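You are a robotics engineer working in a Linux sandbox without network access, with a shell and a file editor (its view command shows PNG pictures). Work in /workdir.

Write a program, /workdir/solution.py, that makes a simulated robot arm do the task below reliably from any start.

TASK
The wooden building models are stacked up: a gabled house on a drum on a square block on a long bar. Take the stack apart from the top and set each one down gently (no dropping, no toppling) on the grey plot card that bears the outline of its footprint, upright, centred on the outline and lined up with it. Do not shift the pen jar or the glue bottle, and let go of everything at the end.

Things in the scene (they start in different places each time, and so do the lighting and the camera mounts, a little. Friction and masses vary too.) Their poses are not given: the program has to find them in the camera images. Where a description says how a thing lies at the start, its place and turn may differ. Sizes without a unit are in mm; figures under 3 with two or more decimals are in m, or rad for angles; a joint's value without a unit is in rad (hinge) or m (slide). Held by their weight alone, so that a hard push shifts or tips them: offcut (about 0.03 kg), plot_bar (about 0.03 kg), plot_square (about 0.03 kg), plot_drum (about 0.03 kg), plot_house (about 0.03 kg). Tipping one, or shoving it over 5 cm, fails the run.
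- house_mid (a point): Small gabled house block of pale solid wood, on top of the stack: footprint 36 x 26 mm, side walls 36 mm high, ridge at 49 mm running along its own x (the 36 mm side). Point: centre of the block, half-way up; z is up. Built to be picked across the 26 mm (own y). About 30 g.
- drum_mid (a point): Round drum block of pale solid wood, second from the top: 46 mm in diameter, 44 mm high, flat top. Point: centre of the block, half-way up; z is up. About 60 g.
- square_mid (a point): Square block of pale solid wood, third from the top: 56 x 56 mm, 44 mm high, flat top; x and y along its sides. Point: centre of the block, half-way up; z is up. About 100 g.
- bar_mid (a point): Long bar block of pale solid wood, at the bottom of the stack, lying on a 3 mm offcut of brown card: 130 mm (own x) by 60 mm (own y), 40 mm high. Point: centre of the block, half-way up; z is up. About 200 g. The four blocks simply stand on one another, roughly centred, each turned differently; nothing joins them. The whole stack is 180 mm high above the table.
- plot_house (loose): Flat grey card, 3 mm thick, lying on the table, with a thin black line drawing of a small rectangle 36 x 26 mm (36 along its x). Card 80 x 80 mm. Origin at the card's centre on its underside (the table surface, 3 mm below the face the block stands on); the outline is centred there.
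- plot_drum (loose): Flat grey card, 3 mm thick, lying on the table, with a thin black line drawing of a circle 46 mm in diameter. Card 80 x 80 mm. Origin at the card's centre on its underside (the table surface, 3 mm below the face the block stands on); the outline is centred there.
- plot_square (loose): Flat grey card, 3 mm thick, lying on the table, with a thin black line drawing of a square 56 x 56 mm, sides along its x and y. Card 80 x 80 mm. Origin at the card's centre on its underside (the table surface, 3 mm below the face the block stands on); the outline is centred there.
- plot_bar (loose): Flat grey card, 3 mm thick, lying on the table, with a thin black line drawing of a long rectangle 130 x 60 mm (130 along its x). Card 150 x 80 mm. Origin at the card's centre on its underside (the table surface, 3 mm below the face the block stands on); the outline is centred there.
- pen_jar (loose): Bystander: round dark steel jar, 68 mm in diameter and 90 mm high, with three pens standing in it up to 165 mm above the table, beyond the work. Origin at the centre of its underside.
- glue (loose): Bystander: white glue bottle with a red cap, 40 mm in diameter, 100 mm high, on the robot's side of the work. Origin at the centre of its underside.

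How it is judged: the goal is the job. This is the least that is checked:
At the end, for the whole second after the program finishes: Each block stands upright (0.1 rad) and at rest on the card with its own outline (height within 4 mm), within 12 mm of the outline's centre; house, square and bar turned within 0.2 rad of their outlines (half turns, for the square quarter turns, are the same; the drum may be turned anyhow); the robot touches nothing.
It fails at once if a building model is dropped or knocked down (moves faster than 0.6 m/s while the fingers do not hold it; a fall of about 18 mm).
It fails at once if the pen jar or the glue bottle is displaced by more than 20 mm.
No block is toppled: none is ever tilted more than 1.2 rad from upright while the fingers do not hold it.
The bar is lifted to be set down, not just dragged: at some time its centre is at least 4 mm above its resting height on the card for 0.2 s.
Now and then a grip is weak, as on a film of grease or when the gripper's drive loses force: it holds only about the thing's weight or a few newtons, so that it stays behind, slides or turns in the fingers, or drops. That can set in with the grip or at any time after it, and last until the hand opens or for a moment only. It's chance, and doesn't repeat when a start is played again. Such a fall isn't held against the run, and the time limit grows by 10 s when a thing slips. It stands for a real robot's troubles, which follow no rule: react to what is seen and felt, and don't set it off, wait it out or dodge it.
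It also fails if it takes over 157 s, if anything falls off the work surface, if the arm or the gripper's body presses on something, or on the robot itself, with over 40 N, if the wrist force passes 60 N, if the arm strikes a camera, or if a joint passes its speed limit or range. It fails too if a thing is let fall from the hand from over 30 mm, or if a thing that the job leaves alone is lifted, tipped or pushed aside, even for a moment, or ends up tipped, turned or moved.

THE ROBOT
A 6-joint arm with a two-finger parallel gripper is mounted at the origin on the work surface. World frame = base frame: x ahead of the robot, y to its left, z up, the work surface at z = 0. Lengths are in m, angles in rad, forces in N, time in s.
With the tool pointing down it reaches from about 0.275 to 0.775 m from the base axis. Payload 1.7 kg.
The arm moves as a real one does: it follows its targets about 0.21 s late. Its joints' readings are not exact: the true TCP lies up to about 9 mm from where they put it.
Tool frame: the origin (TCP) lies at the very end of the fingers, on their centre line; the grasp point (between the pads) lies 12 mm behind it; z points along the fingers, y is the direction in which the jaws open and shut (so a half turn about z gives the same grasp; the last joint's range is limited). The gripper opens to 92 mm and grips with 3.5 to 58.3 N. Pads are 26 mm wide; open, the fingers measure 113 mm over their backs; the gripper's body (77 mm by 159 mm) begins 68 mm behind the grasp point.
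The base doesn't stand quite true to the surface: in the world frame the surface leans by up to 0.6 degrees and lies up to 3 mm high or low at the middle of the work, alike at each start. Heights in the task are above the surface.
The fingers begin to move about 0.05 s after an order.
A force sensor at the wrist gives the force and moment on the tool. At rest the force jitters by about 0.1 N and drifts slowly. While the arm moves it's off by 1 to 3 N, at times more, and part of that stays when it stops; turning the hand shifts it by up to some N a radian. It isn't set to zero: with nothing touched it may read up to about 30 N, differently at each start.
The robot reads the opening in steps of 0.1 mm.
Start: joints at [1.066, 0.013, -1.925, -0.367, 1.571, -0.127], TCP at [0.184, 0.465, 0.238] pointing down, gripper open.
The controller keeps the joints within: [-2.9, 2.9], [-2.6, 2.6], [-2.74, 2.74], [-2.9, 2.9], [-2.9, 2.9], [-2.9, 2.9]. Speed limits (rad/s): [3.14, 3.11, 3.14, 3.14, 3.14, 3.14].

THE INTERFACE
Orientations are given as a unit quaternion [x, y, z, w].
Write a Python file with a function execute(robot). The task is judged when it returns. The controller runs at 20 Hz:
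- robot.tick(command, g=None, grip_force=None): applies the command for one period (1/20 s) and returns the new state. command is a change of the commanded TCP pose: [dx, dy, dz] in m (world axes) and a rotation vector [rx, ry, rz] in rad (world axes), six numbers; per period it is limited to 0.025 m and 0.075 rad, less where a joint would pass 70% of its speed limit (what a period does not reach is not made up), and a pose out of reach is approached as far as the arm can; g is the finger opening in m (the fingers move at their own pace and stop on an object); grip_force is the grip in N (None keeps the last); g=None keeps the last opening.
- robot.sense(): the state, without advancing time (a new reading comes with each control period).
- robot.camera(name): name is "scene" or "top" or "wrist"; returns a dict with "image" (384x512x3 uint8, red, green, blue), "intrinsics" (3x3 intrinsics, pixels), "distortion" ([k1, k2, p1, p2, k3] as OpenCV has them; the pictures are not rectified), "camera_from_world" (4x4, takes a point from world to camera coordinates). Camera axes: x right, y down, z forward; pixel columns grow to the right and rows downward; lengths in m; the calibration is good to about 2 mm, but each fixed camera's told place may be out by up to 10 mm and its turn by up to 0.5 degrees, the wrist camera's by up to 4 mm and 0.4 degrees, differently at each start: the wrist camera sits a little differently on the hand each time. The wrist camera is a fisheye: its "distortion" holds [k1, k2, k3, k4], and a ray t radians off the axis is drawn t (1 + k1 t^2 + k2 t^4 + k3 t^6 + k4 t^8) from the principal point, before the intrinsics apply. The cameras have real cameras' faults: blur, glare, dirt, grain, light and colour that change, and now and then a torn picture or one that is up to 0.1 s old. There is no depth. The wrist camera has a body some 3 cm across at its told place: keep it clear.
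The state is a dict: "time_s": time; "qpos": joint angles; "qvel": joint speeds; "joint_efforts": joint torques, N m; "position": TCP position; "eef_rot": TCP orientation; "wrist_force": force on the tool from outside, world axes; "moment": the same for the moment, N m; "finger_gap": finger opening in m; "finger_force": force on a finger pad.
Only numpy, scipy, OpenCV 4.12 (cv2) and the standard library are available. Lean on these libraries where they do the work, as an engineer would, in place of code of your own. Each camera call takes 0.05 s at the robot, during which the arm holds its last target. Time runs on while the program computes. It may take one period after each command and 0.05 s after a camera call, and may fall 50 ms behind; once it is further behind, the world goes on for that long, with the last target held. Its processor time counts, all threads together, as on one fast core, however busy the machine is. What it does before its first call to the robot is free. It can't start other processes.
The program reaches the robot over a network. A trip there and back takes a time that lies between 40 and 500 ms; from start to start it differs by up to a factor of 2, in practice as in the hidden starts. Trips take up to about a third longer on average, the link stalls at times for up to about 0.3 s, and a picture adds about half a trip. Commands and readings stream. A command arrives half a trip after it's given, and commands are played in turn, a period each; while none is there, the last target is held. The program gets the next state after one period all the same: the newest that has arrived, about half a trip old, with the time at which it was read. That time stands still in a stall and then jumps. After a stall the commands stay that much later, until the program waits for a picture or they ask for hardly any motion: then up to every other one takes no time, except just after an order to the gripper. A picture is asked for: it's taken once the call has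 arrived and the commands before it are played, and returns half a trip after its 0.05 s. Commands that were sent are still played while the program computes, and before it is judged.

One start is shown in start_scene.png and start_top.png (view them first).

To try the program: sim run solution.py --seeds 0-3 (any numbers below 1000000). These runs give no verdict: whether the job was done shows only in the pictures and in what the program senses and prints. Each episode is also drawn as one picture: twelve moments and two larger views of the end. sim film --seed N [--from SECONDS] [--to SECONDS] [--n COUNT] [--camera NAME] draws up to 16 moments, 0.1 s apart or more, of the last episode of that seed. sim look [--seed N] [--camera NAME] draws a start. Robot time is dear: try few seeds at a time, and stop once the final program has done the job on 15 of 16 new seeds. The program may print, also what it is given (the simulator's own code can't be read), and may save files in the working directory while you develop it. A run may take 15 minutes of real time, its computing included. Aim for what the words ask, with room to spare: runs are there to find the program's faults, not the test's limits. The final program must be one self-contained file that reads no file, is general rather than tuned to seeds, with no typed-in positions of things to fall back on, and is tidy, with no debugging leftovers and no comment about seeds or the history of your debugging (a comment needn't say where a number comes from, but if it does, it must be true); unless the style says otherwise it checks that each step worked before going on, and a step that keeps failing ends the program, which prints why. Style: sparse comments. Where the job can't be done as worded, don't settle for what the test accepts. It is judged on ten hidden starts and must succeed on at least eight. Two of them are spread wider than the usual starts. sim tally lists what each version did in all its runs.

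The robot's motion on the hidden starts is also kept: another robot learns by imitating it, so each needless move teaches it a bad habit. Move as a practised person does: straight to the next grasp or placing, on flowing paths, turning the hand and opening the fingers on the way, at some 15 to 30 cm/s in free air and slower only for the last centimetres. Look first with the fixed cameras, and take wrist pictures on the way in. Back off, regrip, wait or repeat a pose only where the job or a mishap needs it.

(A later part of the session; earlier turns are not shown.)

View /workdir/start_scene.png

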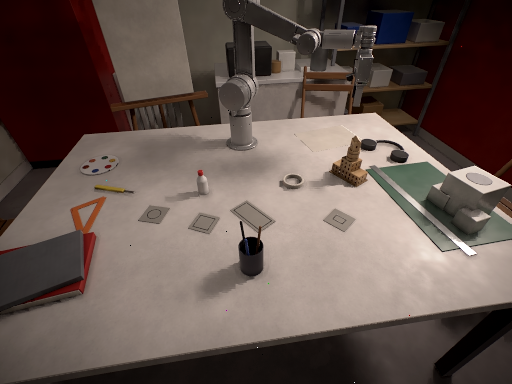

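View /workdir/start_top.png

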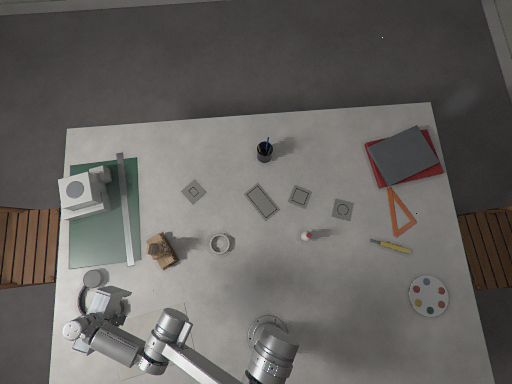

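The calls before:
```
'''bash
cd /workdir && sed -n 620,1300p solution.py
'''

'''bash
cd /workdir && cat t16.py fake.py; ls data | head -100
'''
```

```text
            box((-0.045, 0.045), (-0.045, 0.045), (-0.27, -0.16))]


def finger_corners(*gaps):
    """The space that each finger sweeps between the given openings."""
    return [np.vstack([prism(rectangle(0.03, 0.013) + [0, s * (gap / 2 + 0.005)], -0.08, 0) for gap in gaps])
            for s in (-1, 1)]


def distances(poses, boxes, points):
    """Signed distance from the hand and the last link to each point, for each tool pose."""
    local = (np.swapaxes(poses[:, :3, :3], 1, 2) @ (points.T - poses[:, :3, 3:])).astype(F32)
    result = np.minimum(*(cdist(centres, points) for centres in joints(poses)[2])) - 0.068
    for low, high in np.array(boxes, F32)[..., None]:
        q = np.maximum(low - local, local - high)
        result = np.minimum(result, np.sqrt((q.clip(0) ** 2).sum(1)) + q.max(1).clip(None, 0))
    return result


def lowest(poses, boxes):
    """The height of the lowest corner of the boxes, for each tool pose."""
    return np.min([(poses[:, 2, None, :3] * b).min(1).sum(1) for b in boxes], 0) + poses[:, 2, 3]


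def strain(poses, gap, points, floor):
    """How cramped or twisted the hand is at each pose (infinite where it cannot be), and its heading."""
    q, ok, _ = joints(poses)
    boxes = hand_boxes(gap)
    tips = lowest(poses, boxes[:1]) - floor
    room = np.minimum(distances(poses, boxes, points).min(1), lowest(poses, boxes[1:]) - floor)
    ok &= joints(pose(0.07 * UP) @ poses)[1] & (np.abs(q[:, 5]) < 2.5) & (tips > 0.004) & (room > 0.002)
    cramped = (MARGIN - room).clip(0) + (0.01 - tips).clip(0)
    return np.where(ok, 400 * cramped + 0.1 * q[:, 5] ** 2, np.inf), q[:, 0] - q[:, 5]


def stroke(seconds, ramp=9):
    """Progress from 0 to 1, per period, of a smooth move that would take `seconds` at full speed."""
    speed = np.convolve(np.ones(max(1, int(np.ceil(seconds / DT)))), np.hanning(ramp + 2)[1:-1] ** 0.6)
    return np.cumsum(speed) / speed.sum()


def blend(start, goal, across, heights):
    """Overlapping strokes: `across` is (delay, progress), each of `heights` is (delay, progress, rise)."""
    n = max(delay + len(s) for delay, s, *_ in [across, *heights])
    s, *rises = (np.r_[np.zeros(delay), s, np.ones(n - delay - len(s))] for delay, s, *_ in [across, *heights])
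    p = start[:3, 3] + np.outer(s, goal[:3, 3] - start[:3, 3])
    p[:, 2] = start[2, 3] + sum(r * h[2] for r, h in zip(rises, heights))
    radius = np.hypot(p[:, 0], p[:, 1])
    bow = max(min(0.4, radius[0], radius[-1]) - radius.min(), 0)  # keep away from the base
    p[:, :2] *= (1 + bow * 4 * s * (1 - s) / radius)[:, None]
    swing, rest = turn_between(start, goal)
    poses = np.tile(np.eye(4), (n, 1, 1))
    poses[:, :3, 3] = p
    poses[:, :3, :3] = (Rot.from_rotvec(np.outer(s * swing, UP)) * Rot.from_matrix(start[:3, :3])
                        * Rot.from_rotvec(np.outer(s, rest))).as_matrix()
    return poses


def turn_between(start, goal):
    """The turn about the vertical, the way round that the last joint allows, and what is left over."""
    dq = np.diff(joints(np.array([start, goal]))[0], axis=0)[0]
    swing = dq[0] - dq[5]
    return swing, Rot.from_matrix(((pose(yaw=swing) @ start).T)[:3, :3] @ goal[:3, :3]).as_rotvec()


def route(start, goal, lift, boxes, points):
    """The lowest flowing path that first rises by `lift` and then keeps clear of the points."""
    swing, rest = turn_between(start, goal)
    evenly = blend(start, goal, (0, np.linspace(0, 1, 21)), [(0, np.linspace(0, 1, 21), (goal - start)[2, 3])])
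    busiest = np.abs(np.diff(joints(evenly)[0], axis=0)).max() * 20
    across = stroke(max(np.linalg.norm((goal - start)[:2, 3]) / SPEED, (abs(swing) + np.linalg.norm(rest)) / SPIN,
                        min(busiest / JOINT_SPEED, 5)))
    ends = distances(np.array([moved(start, lift * UP), goal]), boxes, points)
    need = np.minimum(ends.min(0), MARGIN) - 0.004
    z0, z1 = start[2, 3], goal[2, 3]
    for top in max(z0 + lift + 0.006 * (lift > 0), z1) + np.arange(12) * 0.022:
        rise, fall = stroke((top - z0) / CLIMB, 7), stroke((top - z1) / CLIMB, 7)
        early = max(np.searchsorted(rise * (top - z0), lift) - 2, 0)
        for wait, linger in ((0, None), (0, 1), (1, 1), (1, 0)):
            delay = max(early, len(rise) - 5) if wait else early
            end = delay + len(across)
            if linger is None:
                drop = stroke(max((top - z1) / CLIMB, (end - len(rise) - 6) * DT), 7)
                begin = len(rise) - 1
            else:
                drop, begin = fall, max(len(rise) - 1, end + 1 - len(fall) if linger else end - 4)
            heights = [(0, rise, top - z0)] + [(begin, drop, z1 - top)] * bool(top > z1)
            poses = blend(start, goal, (delay, across), heights)
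            probes = poses[early + 2::2]
            if joints(probes)[1].all() and (distances(probes, boxes, points) >= need).all():
                return poses
    raise Failure("no free path")


def eased(poses):
    """A path with a slow sink added at its end, so that the lagging arm is calm for a picture."""
    poses = np.concatenate([poses, [poses[-1]] * 4])
    poses[-8:, 2, 3] -= EASE * np.linspace(0.2, 1, 8) ** 1.5
    return poses


def approach(start, goal, overlap):
    """The last centimetres down to a goal; the sideways part ends `overlap` periods into the descent."""
    sideways = np.linalg.norm((goal - start)[:2, 3])
    across = stroke(max(sideways / 0.12, Rot.from_matrix(start[:3, :3].T @ goal[:3, :3]).magnitude() / SPIN), 6)
    drop = goal[2, 3] - start[2, 3]
    return blend(start, goal, (0, across), [(max(len(across) - overlap, 0), stroke(abs(drop) / 0.15, 8), drop)])


class Grasp:
    """How a block is held: the tool's pose in the block's frame, and the block's width between the pads."""

    def __init__(self, tool, width, play):
        self.tool, self.width = tool, width
        self.opening, self.release = width + play, width + min(play, 0.018)


def grasps(block, plain):
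    """Ways to hold a block, cheapest first; leaning the hand makes room or turns a fallen block up."""
    sides = [0.0, np.pi / 2] if block is HOUSE else [0.0]
    leans = [0.0, 0.3, -0.3, 0.55, -0.55, 0.8, -0.8, 1.1, -1.1, np.pi / 2, -np.pi / 2]
    shifts = {HOUSE: [0.0, 0.011, -0.011], BAR: [0.0, 0.028, -0.028]}.get(block, [0.0])
    options = list(product(sides, leans, shifts, (0.0, 0.007), (0.03, 0.014)))
    costs = [side + 4 * abs(lean) + bool(along) + 100 * raised + 2 * (play < 0.02)
             for side, lean, along, raised, play in options]
    for cost, (side, lean, along, raised, play) in sorted(zip(costs, options))[:1 if plain else None]:
        tool = pose(yaw=side) @ pose([along, 0, 0.026 + raised], rot=Rot.from_euler("YX", [lean, np.pi]))
        yield Grasp(tool @ pose(0.012 * UP), block.size[0 if side else 1], play), cost


# ---------------------------------------------------------------- the arm

class Arm:
    def __init__(self, robot):
        self.robot = robot
        self.state = robot.sense()
        self.target = self.tool
        self.mount = np.linalg.inv(robot.camera("wrist")["camera_from_world"] @ self.tool)
        self.fresh = True
        self.held = None  # the finger gap while a block is held
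        self.last_held = self.state["position"]

    @property
    def tool(self):
        return pose(self.state["position"], rot=Rot.from_quat(self.state["eef_rot"]))

    @property
    def gap(self):
        return self.state["finger_gap"]

    def step(self, T=None, gap=None, force=None):
        T = self.target if T is None else T
        turn = Rot.from_matrix(T[:3, :3] @ self.target[:3, :3].T).as_rotvec()
        state = self.robot.tick(np.r_[T[:3, 3] - self.target[:3, 3], turn], gap, force)
        self.fresh = state["time_s"] > self.state["time_s"] + 0.02
        self.state, self.target = state, T
        if self.held and self.gap > self.held - 0.002:
            self.last_held = state["position"]

    def follow(self, poses, gap=None, above=-1.0):
        """Play a path; the fingers go to `gap` once the tool is `above` a height."""
        for i, T in enumerate(poses):
            if gap is not None and (self.state["position"][2] > above or i >= len(poses) - 4):
                self.step(T, gap)
                gap = None
            else:
                self.step(T)
            if self.held and self.gap < 0.006:
                for k in np.minimum(i + np.array([1, 2, 2, 3]), len(poses) - 1):
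                    self.step(poses[k])
                raise Mishap("it slipped out of the fingers")

    def carry_off(self, poses, force):
        """Carry a block off; if the grip is felt to fail at the very start, set it back instead."""
        start = self.target
        early = np.argmax(poses[:, 2, 3] > start[2, 3] + 0.012)
        for T in poses[:early + 1]:
            if self.state["finger_force"] < 0.4 * force:
                self.follow(approach(self.target, start, 9))
                self.settle(0.003)
                raise Mishap("the grip is weak")
            self.step(T)
        self.follow(poses[early + 1:])

    def descend(self, goal):
        """Bring the open hand down around a block, and draw back at once if it meets anything."""
        start, rest = self.target, self.state["wrist_force"]
        for T in [*approach(start, goal, 7), *[goal] * 8]:
            if T is goal and np.linalg.norm(self.state["position"] - goal[:3, 3]) < 0.009:
                return
            self.step(T)
            if np.linalg.norm(self.state["wrist_force"] - rest) > 8:
                self.step(moved(T, 0.024 * UP))
                self.follow(approach(self.target, start, 9))
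                raise Mishap("the fingers met something")
        self.settle(0.009)

    def settle(self, within):
        """Wait for the lagging arm; if it stays off, a command was clipped, and the rest is made up."""
        goal = self.target
        for _ in range(3):
            for _ in range(20):
                if np.linalg.norm(self.state["position"] - goal[:3, 3]) < within:
                    return
                self.step()
            self.target = self.tool
            self.follow(approach(self.target, goal, 9))
        raise Failure("the arm does not reach its target")

    def wait_for_grip(self, force):
        gaps = [self.gap]
        for _ in range(40):
            self.step()
            if self.fresh:
                gaps.append(self.gap)
                still = gaps[-2] - gaps[-1] < 0.0006
                if still and (self.state["finger_force"] > 0.5 * force or len(gaps) > 10):
                    return

    def picture(self):
        """A wrist picture, with the poses of the tool and the fingers when it was taken."""
        gap, pic = self.gap, self.robot.camera("wrist")
        self.state = self.robot.sense()
        tool = np.linalg.inv(self.mount @ pic["camera_from_world"])
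        return pic, tool, [(corners, tool) for corners in finger_corners(gap, self.gap)]

    def touch_down(self, goal, depth):
        """Lower a held block to `goal`, or at most `depth` further; returns whether the wrist felt it land."""
        path = list(approach(self.target, moved(goal, 0.007 * UP), 9))
        forces, sunk, gap = [self.state["wrist_force"][2]], 0.0, self.gap
        for i in range(len(path) + 60):
            if i > len(path) - 5 and self.fresh:
                sunk = min(sunk + CREEP * DT, 0.007 + depth)
            self.step(moved(path[min(i, len(path) - 1)], -sunk * UP))
            if self.gap < gap - 0.005:
                self.step(moved(self.target, 0.02 * UP), gap + 0.015)
                raise Mishap("it slipped out of the fingers")
            height = self.state["position"][2] - goal[2, 3]
            push = self.state["wrist_force"][2] - np.median(forces[-8:])
            if push > (2 if height < 0.009 else 6):
                return True
            if height < 0.002 - depth:
                break
            if self.fresh:
                forces.append(self.state["wrist_force"][2])
        return False


# ---------------------------------------------------------------- the job

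class Job:
    def __init__(self, robot):
        self.robot, self.arm = robot, Arm(robot)
        self.blocks, self.cards, self.bystanders = self.survey()
        self.registered = False  # whether the layout has been tied to the arm by a wrist picture
        self.disturbed = False  # whether the present block may have moved since it was last seen
        self.bias = 0.0  # how far along the jaws the wrist camera misplaces things
        self.lift = 0.0  # how far the hand must rise before it moves away
        self.done = []

    def say(self, text):
        print(f"{self.arm.state['time_s']:5.1f} s  {text}")

    def survey(self):
        for _ in range(ATTEMPTS):
            top, scene = (Plan(self.robot.camera(name)) for name in ("top", "scene"))
            try:
                blocks = find_stack(top, scene)
                stack, jar = blocks[BAR][:3, 3], find_jar(top, scene)
                bystanders = np.vstack([JAR + jar, GLUE + find_glue(top, scene, stack, jar), find_tape(top, scene)])
                return blocks, find_cards(top, scene, stack), bystanders
            except Mishap as trouble:
                self.say(trouble)
        raise Failure("the fixed cameras do not show the layout")

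    def obstacles(self, *but):
        return np.vstack([self.bystanders] + [apply(T, np.vstack([b.points[::3], b.corners]))
                                              for b, T in self.blocks.items() if b not in (*but, OFFCUT)])

    def pile(self, block):
        """The block and what lies under it."""
        centre = apply(self.blocks[block], block.centre)
        offsets = {b: apply(T, b.centre) - centre for b, T in self.blocks.items() if b is not block}
        return [block] + [b for b, d in offsets.items() if np.hypot(*d[:2]) < 0.03 and d[2] < 0]

    def best_move(self, block, start, twins, placings, points):
        """The (grasp, twin, placing) with most room and least turning, or None; placings are on the card."""
        floors = apply(start, block.corners)[:, 2].min(), self.cards[block][2, 3]
        q = joints(self.arm.target[None])[0][0]
        heading = q[0] - q[5]
        least, choice, easy = np.inf, None, False
        for plain in (True, False):
            for grasp, cost in grasps(block, plain):
                if cost > least:
                    break
                picks, places = start @ twins @ grasp.tool, self.cards[block] @ placings @ grasp.tool
                usable = (np.abs(picks[:, 2, 1]) < 0.2) & (picks[:, 2, 2] < -0.65)
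                if not usable.any():
                    continue
                (first, pick_yaws), (second, place_yaws) = map(
                    strain, (picks, places), (grasp.opening, grasp.release), points, floors)
                both = np.where(usable, first, np.inf)[:, None] + second
                turning = np.abs(pick_yaws - heading)[:, None] + np.abs(pick_yaws[:, None] - place_yaws)
< truncated lines 304-360 >
...t_fit([match], grid, resting(0.009, 0, 2 * turning), block.centre,
                                   sigmas=(3, 3, 2, 2, 1), count=64)[0]]
            elif len(pile) == 2:
                starts.append(guess)
            T, score = best_fit([match], starts, resting(0.0025, 0.003, turning), block.centre,
                                sigmas=(2, 2, 1, 1, 1, 1), count=64, eye=look.eye)
            if self.disturbed and block is not BAR and self.strays_near(pic, {**blocks, block: T}):
                break
            if match.convinces(T, score, 1.8 if len(pile) > 1 and block.turn else 1.2):
                self.blocks = {**blocks, block: T}
                if not self.registered:
                    self.cards = {b: moved(C, shift * [1, 1, 0.6]) for b, C in self.cards.items()}
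                    self.bystanders = self.bystanders + shift * [1, 1, 0]
                self.registered, self.disturbed = True, False
                return
        raise Missing("it is not where it should be")

    def sight_held(self, block, grasp, pic):
        """The block's pose in the tool's frame; it may have slid, or swung between the pads."""
        guess, pivot = np.linalg.inv(grasp.tool), apply(grasp.tool, -0.012 * UP)
        pic = {**pic, "camera_from_world": np.linalg.inv(self.arm.mount)}
        look = Look(pic, apply(guess, block.centre), block.radius + 0.025)
        near_finger = (finger_corners(grasp.width + 0.003)[1], np.eye(4))
        match = BlockMatch(look, block, [near_finger], anchor=guess)
        T, score = fit([match], guess, [0.003, 0.002, 0.004, 0, 0, 0], pivot, (3, 2, 2, 1, 1, 1, 1, 1), 64, look.eye)
        swung, better = fit([match], T, [0.002, 0.001, 0.002, 0, 0.12, 0], pivot, (2, 2, 1, 1, 1, 1), 64)
        if better > 1.12 * score:
            T, score = swung, better
        if not match.convinces(T, score, 2.2):
            match = BlockMatch(look, block, [near_finger])
            slips = [[x, 0, z, 0, a, 0] for x in (-0.008, 0.008) for z in (0, 0.014) for a in np.arange(-1.2, 1.3, 0.4)]
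            T = best_fit([match], nudge(guess, pivot, np.array(slips)), [0.005, 0.002, 0.005, 0, 0.15, 0], pivot,
                         sigmas=(3, 3, 2, 2, 1), count=48)[0]
            T, score = fit([match], T, [0.002, 0.001, 0.002, 0, 0.05, 0], pivot, (2, 1, 1, 1, 1, 1), 64)
        return T if match.convinces(T, score, 1.6) else None

    def sight_card(self, block, pic, front, doubt):
        card, guess = CARDS[block], self.cards[block]
        look = Look(pic, guess[:3, 3], card.radius + 0.025)
        match = CardMatch(look, card, front)
        T = fit([match], guess, resting(doubt, 0, 0.02), sigmas=(3, 3, 2, 2, 1, 1), count=128)[0]
        match.anchor(T)
        T, score = fit([match], T, resting(0.001, 0.004, 0.01), sigmas=(1,) * 7, count=64, eye=look.eye)
        return T if score > max(0.4 * match.length_seen(), 15) else None

    # ------------------------------------------------------------ steps

    def reach(self, block, grasp, twin):
        """Fly to just above the grasp, opening the fingers on the way."""
        arm = self.arm
        goal = self.blocks[block] @ twin @ grasp.tool
        top = apply(self.blocks[block], block.corners)[:, 2].max()
        hover = moved(goal, (top + (0.034 if self.registered else 0.044) - goal[2, 3]) * UP)
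        path = route(arm.target, hover, self.lift, hand_boxes(max(arm.gap, grasp.opening)), self.obstacles())
        arm.follow(eased(path), grasp.opening, arm.target[2, 3] + self.lift - 0.01)
        self.lift = 0.0

    def take(self, block, grasp, twin):
        arm = self.arm
        goal = self.blocks[block] @ twin @ grasp.tool
        if Rot.from_matrix(goal[:3, :3].T @ arm.target[:3, :3]).magnitude() > 0.4:
            raise Mishap("it is turned otherwise than it seemed")
        arm.descend(moved(goal, -self.bias * goal[:3, 1]))
        arm.step(gap=0.0, force=block.grip)

    def carry(self, block, grasp, placing):
        arm = self.arm
        hover = moved(self.cards[block] @ placing @ grasp.tool, 0.052 * UP)
        # Arrive a little short, or to one side, so that the block does not hide its card from the camera.
        back = (arm.target - hover)[:3, 3] * [1, 1, 0]
        back *= 0.025 / max(np.linalg.norm(back), 0.025)
        ahead = hover[:3, 0] * [1, 1, 0]
        hover = moved(hover, back - ahead * max(back @ ahead, 0))
        load = apply(np.linalg.inv(grasp.tool), block.corners)
        boxes = hand_boxes(grasp.width) + [np.array([load.min(0), load.max(0)])]
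        path = route(arm.target, hover, 0.03, boxes, self.obstacles(block))
        arm.wait_for_grip(block.grip)
        if abs(arm.gap - grasp.width) > 0.004:
            raise (Missing if arm.gap < 0.006 else Mishap)(f"the fingers closed to {arm.gap * 1000:.0f} mm")
        arm.held, arm.last_held = arm.gap, arm.state["position"]
        arm.carry_off(eased(path), block.grip)

    def place(self, block, grasp, placing):
        arm = self.arm
        for retry in range(3):
            pic, tool, fingers = arm.picture()
            if arm.gap < 0.006:
                raise Mishap("it slipped out of the fingers")
            held = self.sight_held(block, grasp, pic)
            expected = np.linalg.inv(grasp.tool) if held is None else held
            card = self.sight_card(block, pic, fingers + [(block.corners, tool @ expected)], 0.006 + 0.003 * retry)
            if held is not None and card is not None:
                self.bias = np.clip(held[1, 3], -0.005, 0.005)
                break
        else:
            self.say(f"no clear wrist view of the {block.name} over its card; lowering it by feel")
        if card is not None:
            self.cards[block] = card
        goal = self.cards[block] @ placing @ np.linalg.inv(expected)
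        if not joints(goal[None])[1][0] or lowest(goal[None], hand_boxes(arm.gap))[0] < self.cards[block][2, 3] + 0.002:
            goal[:3, :3] = arm.target[:3, :3]
            goal[2, 3] += self.cards[block][2, 3] - apply(goal @ expected, block.corners)[:, 2].min()
        goal[:2, 3] *= 1 - 0.002 / np.hypot(*goal[:2, 3])  # the arm gives outwards as the block lands
        tip = lowest(goal[None], hand_boxes(arm.gap))[0] - self.cards[block][2, 3]
        felt = arm.touch_down(goal, np.clip(tip - 0.003, 0.004, 0.011))
        height = arm.state["position"][2]
        arm.held = None
        overshoot = np.clip(height - arm.target[2, 3], 0, 0.02)
        arm.step(moved(arm.target, overshoot * UP), arm.gap + grasp.release - grasp.width)
        if felt and abs(height - goal[2, 3]) < 0.009:
            level = self.cards[block][2, 3] + height - goal[2, 3]
            self.cards = {b: moved(C, (level - C[2, 3]) * UP) for b, C in self.cards.items()}
        self.blocks[block] = self.cards[block] @ placing
        self.rise_over(block)

    def rise_over(self, block):
        top = apply(self.blocks[block], block.corners)[:, 2].max()
        self.lift = max(top + 0.016 - self.arm.target[2, 3], 0.0)

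    def misfit(self, block):
        """How far a block stands from its outline, and whether that is near enough."""
        T, card = self.blocks[block], self.cards[block]
        off = np.linalg.norm((T - card)[:2, 3])
        turned = abs(wrap(yaw_of(T) - yaw_of(card), block.turn)) if block.turn else 0.0
        good = off < 0.006 and turned < 0.12 and lean_of(T) < 0.1
        return f"{off * 1000:.1f} mm and {turned:.2f} rad off its outline", good

    def inspect(self, block):
        expected = self.blocks[block]
        for _ in range(2):
            self.blocks[block] = expected
            self.sight_block(block)
            text, good = self.misfit(block)
            if good:
                return self.say(f"the {block.name} stands {text}")
        raise Mishap(f"it stands {text}")

    # ------------------------------------------------------------ mishaps

    @staticmethod
    def strays_near(pic, known):
        return [s for s in stray_wood(pic, known, 5) if np.linalg.norm((meet(s, 0.02) - s[0])[:2]) < 0.2]

    def recognise(self, block, pic, fingers, sight):
        """The (score, pose) of each way in which a block may rest along a line of sight."""
        table = self.cards[block][2, 3] - CARD
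        others = {b: T for b, T in self.blocks.items() if b is not block}
        floors = [table]
        for b, T in others.items():
            top = apply(T, b.corners)[:, 2].max()
            above = apply(np.linalg.inv(T), meet(sight, top + 0.02))
            if b not in (HOUSE, OFFCUT) and (np.abs(above[:2]) < b.size[:2] / 2 + 0.01).all():
                floors.append(top)
        look = Look(pic, meet(sight, table + 0.02), block.radius + 0.05)
        for floor, (rest, period) in product(floors, block.rests()):
            centre = meet(sight, floor + apply(rest, block.centre)[2])
            starts = [pose(yaw=a) @ rest for a in np.arange(0, max(period, 0.1) - 0.01, np.pi / 6)]
            starts = [moved(T, centre - apply(T, block.centre)) for T in starts]
            match = match_among(look, {**others, block: starts[0]}, block, fingers)
            turning = 0.2 * (period > 0)
            T = best_fit([match], starts, resting(0.22 * block.radius, 0, turning), block.centre,
                         sigmas=(3, 3, 2, 2, 1, 1), count=48)[0]
            # Only the height of its marks tells the top of a fallen drum or square from its underside.
            ends = nudge(T, block.centre, np.outer([0, lean_of(T) > 0.3], [0, 0, 0, 0, 0, np.pi]))
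            T, score = best_fit([match], ends, resting(0.002, 0.003, turning / 3), block.centre,
                                sigmas=(2, 1, 1, 1, 1, 1, 1, 1), count=64, eye=look.eye)
            if match.convinces(T, score, 1.6):
                unmoved = np.linalg.norm((T - self.blocks[block])[:3, 3]) < 0.015 and floor > table
                yield score * (1.2 if unmoved else 1), T

    def look_down_at(self, block, spot):
        """Fly to where the wrist camera has a free view of a spot."""
        arm = self.arm
        points = self.obstacles(block)
        radius, azimuth = np.clip(np.hypot(*spot[:2]) - 0.04, 0.34, 0.72), np.arctan2(spot[1], spot[0])
        xy = radius * np.array([np.cos(azimuth), np.sin(azimuth)])
        near = points[np.linalg.norm(points[:, :2] - xy, axis=1) < 0.09, 2]
        goal = pose([*xy, max(0.12, near.max(initial=0) + 0.03)], rot=Rot.from_euler("ZX", [azimuth, np.pi]))
        path = route(arm.target, goal, self.lift, hand_boxes(0.092), points)
        arm.follow(eased(path), 0.092, arm.target[2, 3] + self.lift - 0.01)
        self.lift = 0.0

    def search(self, block, spot):
        """Find a lost block, starting at the spot where it was last known."""
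        visited = []
        for _ in range(ATTEMPTS):
            self.look_down_at(block, spot)
            visited.append(spot)
            others = {b: T for b, T in self.blocks.items() if b is not block}
            pic, tool, fingers = self.arm.picture()
            tries = sorted(self.strays_near(pic, others), key=lambda s: np.linalg.norm(meet(s, 0.02) - spot))[:2]
            eye = (tool @ self.arm.mount)[:3, 3]
            former = apply(self.blocks[block], block.centre) - eye
            if np.linalg.norm(former[:2]) < 0.17:  # there it may not stand out from the wood or the offcut under it
                tries += [(eye, former)] + [(eye, former / former[2] * d[2] + d) for _, d in tries[:1] if block is BAR]
            found = [f for sight in tries for f in self.recognise(block, pic, fingers, sight)]
            if found:
                self.blocks[block], self.disturbed = max(found, key=lambda f: f[0])[1], False
                how = "upright" if lean_of(self.blocks[block]) < 0.3 else "fallen"
                return self.say(f"found the {block.name} {how}")
            pics = [pic, self.robot.camera("top"), self.robot.camera("scene")]
            spots = [meet(sight, 0.02) for p in pics for sight in stray_wood(p, others, 5)]
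            spots = [p for p in spots if 0.2 < np.hypot(*p[:2]) < 0.82 and p[0] > 0
                     and min(np.linalg.norm((p - v)[:2]) for v in visited) > 0.03]
            if not spots:
                break
            spot = min(spots, key=lambda p: np.linalg.norm((p - visited[0])[:2]))
        raise Failure(f"the {block.name} cannot be found")

    def recover(self, block, trouble):
        """Open the hand and, if the block has got away, find it again."""
        arm = self.arm
        spot = arm.last_held if arm.held else self.blocks[block][:3, 3]
        if arm.held or arm.state["finger_force"] > 0.5 or arm.gap < 0.006:
            arm.held = None
            arm.step(gap=min(max(arm.gap, block.size[1]) + 0.02, 0.092))
            arm.step()
        self.disturbed = self.registered
        if isinstance(trouble, Missing) or np.linalg.norm((spot - self.blocks[block][:3, 3])[:2]) > 0.06:
            self.rise_over(block)
            self.lift = max(min(self.lift, 0.05), 0.07 - arm.target[2, 3])
            self.search(block, spot)
            where = apply(self.blocks[block], block.centre)
            self.done = [b for b in self.done if np.linalg.norm(self.blocks[b][:3, 3] - where) > 0.06 + b.radius]
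        else:
            self.rise_over(block)

    # ------------------------------------------------------------ the whole

    def deliver(self, block):
        for _ in range(ATTEMPTS + 2):
            try:
                grasp, twin, placing, final = self.choose(block)
                self.reach(block, grasp, twin)
                self.sight_block(block)
                text, good = self.misfit(block)
                if good:
                    return self.say(f"the {block.name} stands {text}")
                self.take(block, grasp, twin)
                self.carry(block, grasp, placing)
                self.place(block, grasp, placing)
                if final:
                    return self.inspect(block)
            except Mishap as trouble:
                self.say(f"{block.name}: {trouble}")
                self.recover(block, trouble)
        raise Failure(f"the {block.name} keeps going wrong")

    def run(self):
        waiting = []
        while len(self.done) < len(BLOCKS):
            block = next(b for b in BLOCKS if b not in self.done + waiting)
            try:
                self.deliver(block)
                self.done.append(block)
                waiting = []
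            except Blocked as reason:
                waiting.append(block)
                fallen = apply(self.blocks[block], block.corners)[:, 2].min() < 0.02
                if not fallen or len(self.done + waiting) == len(BLOCKS):
                    raise
                self.say(f"{reason}; clearing the stack first")
        self.arm.follow(approach(self.arm.target, moved(self.arm.target, (self.lift + 0.02) * UP), 9))
        self.arm.settle(0.006)


def execute(robot):
    try:
        Job(robot).run()
    except Failure as reason:
        print(f"stopped: {reason}")
```

```text
from solution import *
import pickle,glob,p2
ims=[];im2=[]
for f in sorted(glob.glob('data/s1??.pkl')):
    d=pickle.load(open(f,'rb'))
    class R:
        def sense(s): return d['s']
        def camera(s,n): return d[n][0]
    j=Job(R()); p=Plan(d['top'][0]); im=cv2.undistort(p.pic['image'],p.pic['intrinsics'],np.asarray(p.pic['distortion']))[...,::-1]
    im=cv2.resize(im,None,fx=2,fy=2)
    def dots(P,c):
        q=(p.P@np.c_[P,np.ones(len(P))].T); 
        for u,v in (q[:2]/q[2]).T: cv2.circle(im,(int(u*2+1),int(v*2+1)),1,c,-1)
    dots(j.bystanders[::2],(0,0,255))
    for b,c in zip(BLOCKS,[(255,0,0),(0,160,0),(255,0,255),(0,255,255)]): dots(apply(j.cards[b],CARDS[b].line[::2]),c)
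    dots(apply(j.blocks[BAR],BAR.corners),(0,255,0))
    ims.append(cv2.resize(im[230:590,210:800],(400,244),interpolation=cv2.INTER_AREA))
    L=Look(d['scene'][0],j.blocks[BAR][:3,3]+.08*UP,.13); L.shift(register(L,j.blocks,BLOCKS,resting(.012,0,0))); im2.append(p2.draw(L,j.blocks.items()))
cv2.imwrite('pics/z.png',np.vstack([np.hstack(ims[i:i+4]) for i in range(0,36,4)])); p2.sheet(im2,'pics/z2.png',6,280)
import pickle,sys,time,numpy as np,glob
from solution import *
import solution
# offline check of the survey and the planner on saved starts
for f in sorted(glob.glob('data/s1??.pkl')):
    d=pickle.load(open(f,'rb'))
    class R:
        def sense(s): return d['s']
        def camera(s,n): return d[n][0]
    t=time.process_time(); j=Job(R()); o=['%.2f'%(time.process_time()-t)]
    q=joints(j.arm.target[None])[0][0]
    for b in BLOCKS:
        t=time.process_time(); g,a,c,_=j.choose(b); t1=time.process_time()-t
        pk=j.blocks[b]@a@g.tool; pl=j.cards[b]@c@g.tool
        top=apply(j.blocks[b],b.corners)[:,2].max()
        p1=route(j.arm.target,moved(pk,(top+.025-pk[2,3])*UP),j.lift,hand_boxes(g.opening),j.obstacles())
        load=apply(np.linalg.inv(g.tool),b.corners); t=time.process_time()
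        p2=route(pk,moved(pl,.045*UP),.03,hand_boxes(g.width)+[np.array([load.min(0),load.max(0)])],j.obstacles(b)); t2=time.process_time()-t
        room=distances(pl[None],hand_boxes(g.release),j.obstacles(b)).min()
        rate=max(np.abs(np.diff(joints(p)[0],axis=0)).max()*20 for p in (p1,p2))
        j.blocks[b]=j.cards[b]@c; j.arm.target=pl; j.lift=b.size[2]
        o.append('| %.2f %.2f n%d,%d z%.2f,%.2f lean%.1f h%.0f x%.0f room%.0f r%.1f'%(t1,t2,len(p1),len(p2),p1[:,2,3].max(),p2[:,2,3].max(),np.pi-lean_of(pl),g.tool[2,3]*1e3,g.tool[0,3]*1e3,room*1e3,rate))
    print(f[5:9],*o)
print(q,d['s']['qpos'])
e00206397.pkl
e02484872.pkl
e06218477.pkl
f01472401.pkl
r00120664.pkl
r00206397.pkl
r00765525.pkl
r01176802.pkl
r01365594.pkl
r01472401.pkl
r01786593.pkl
r02205134.pkl
r02484872.pkl
r02713133.pkl
r02722939.pkl
r02754129.pkl
r03029981.pkl
r03395305.pkl
r04105340.pkl
r06218477.pkl
s00.pkl
s01.pkl
s02.pkl
s03.pkl
s04.pkl
s05.pkl
s06.pkl
s07.pkl
s08.pkl
s09.pkl
s10.pkl
s100.pkl
s101.pkl
s102.pkl
s103.pkl
s104.pkl
s105.pkl
s106.pkl
s107.pkl
s108.pkl
s109.pkl
s11.pkl
s110.pkl
s111.pkl
s112.pkl
s113.pkl
s114.pkl
s115.pkl
s116.pkl
s117.pkl
s118.pkl
s119.pkl
s12.pkl
s120.pkl
s121.pkl
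s122.pkl
s123.pkl
s124.pkl
s125.pkl
s126.pkl
s127.pkl
s128.pkl
s129.pkl
s13.pkl
s130.pkl
s131.pkl
s132.pkl
s133.pkl
s134.pkl
s135.pkl
s14.pkl
s15.pkl
s16.pkl
s17.pkl
```

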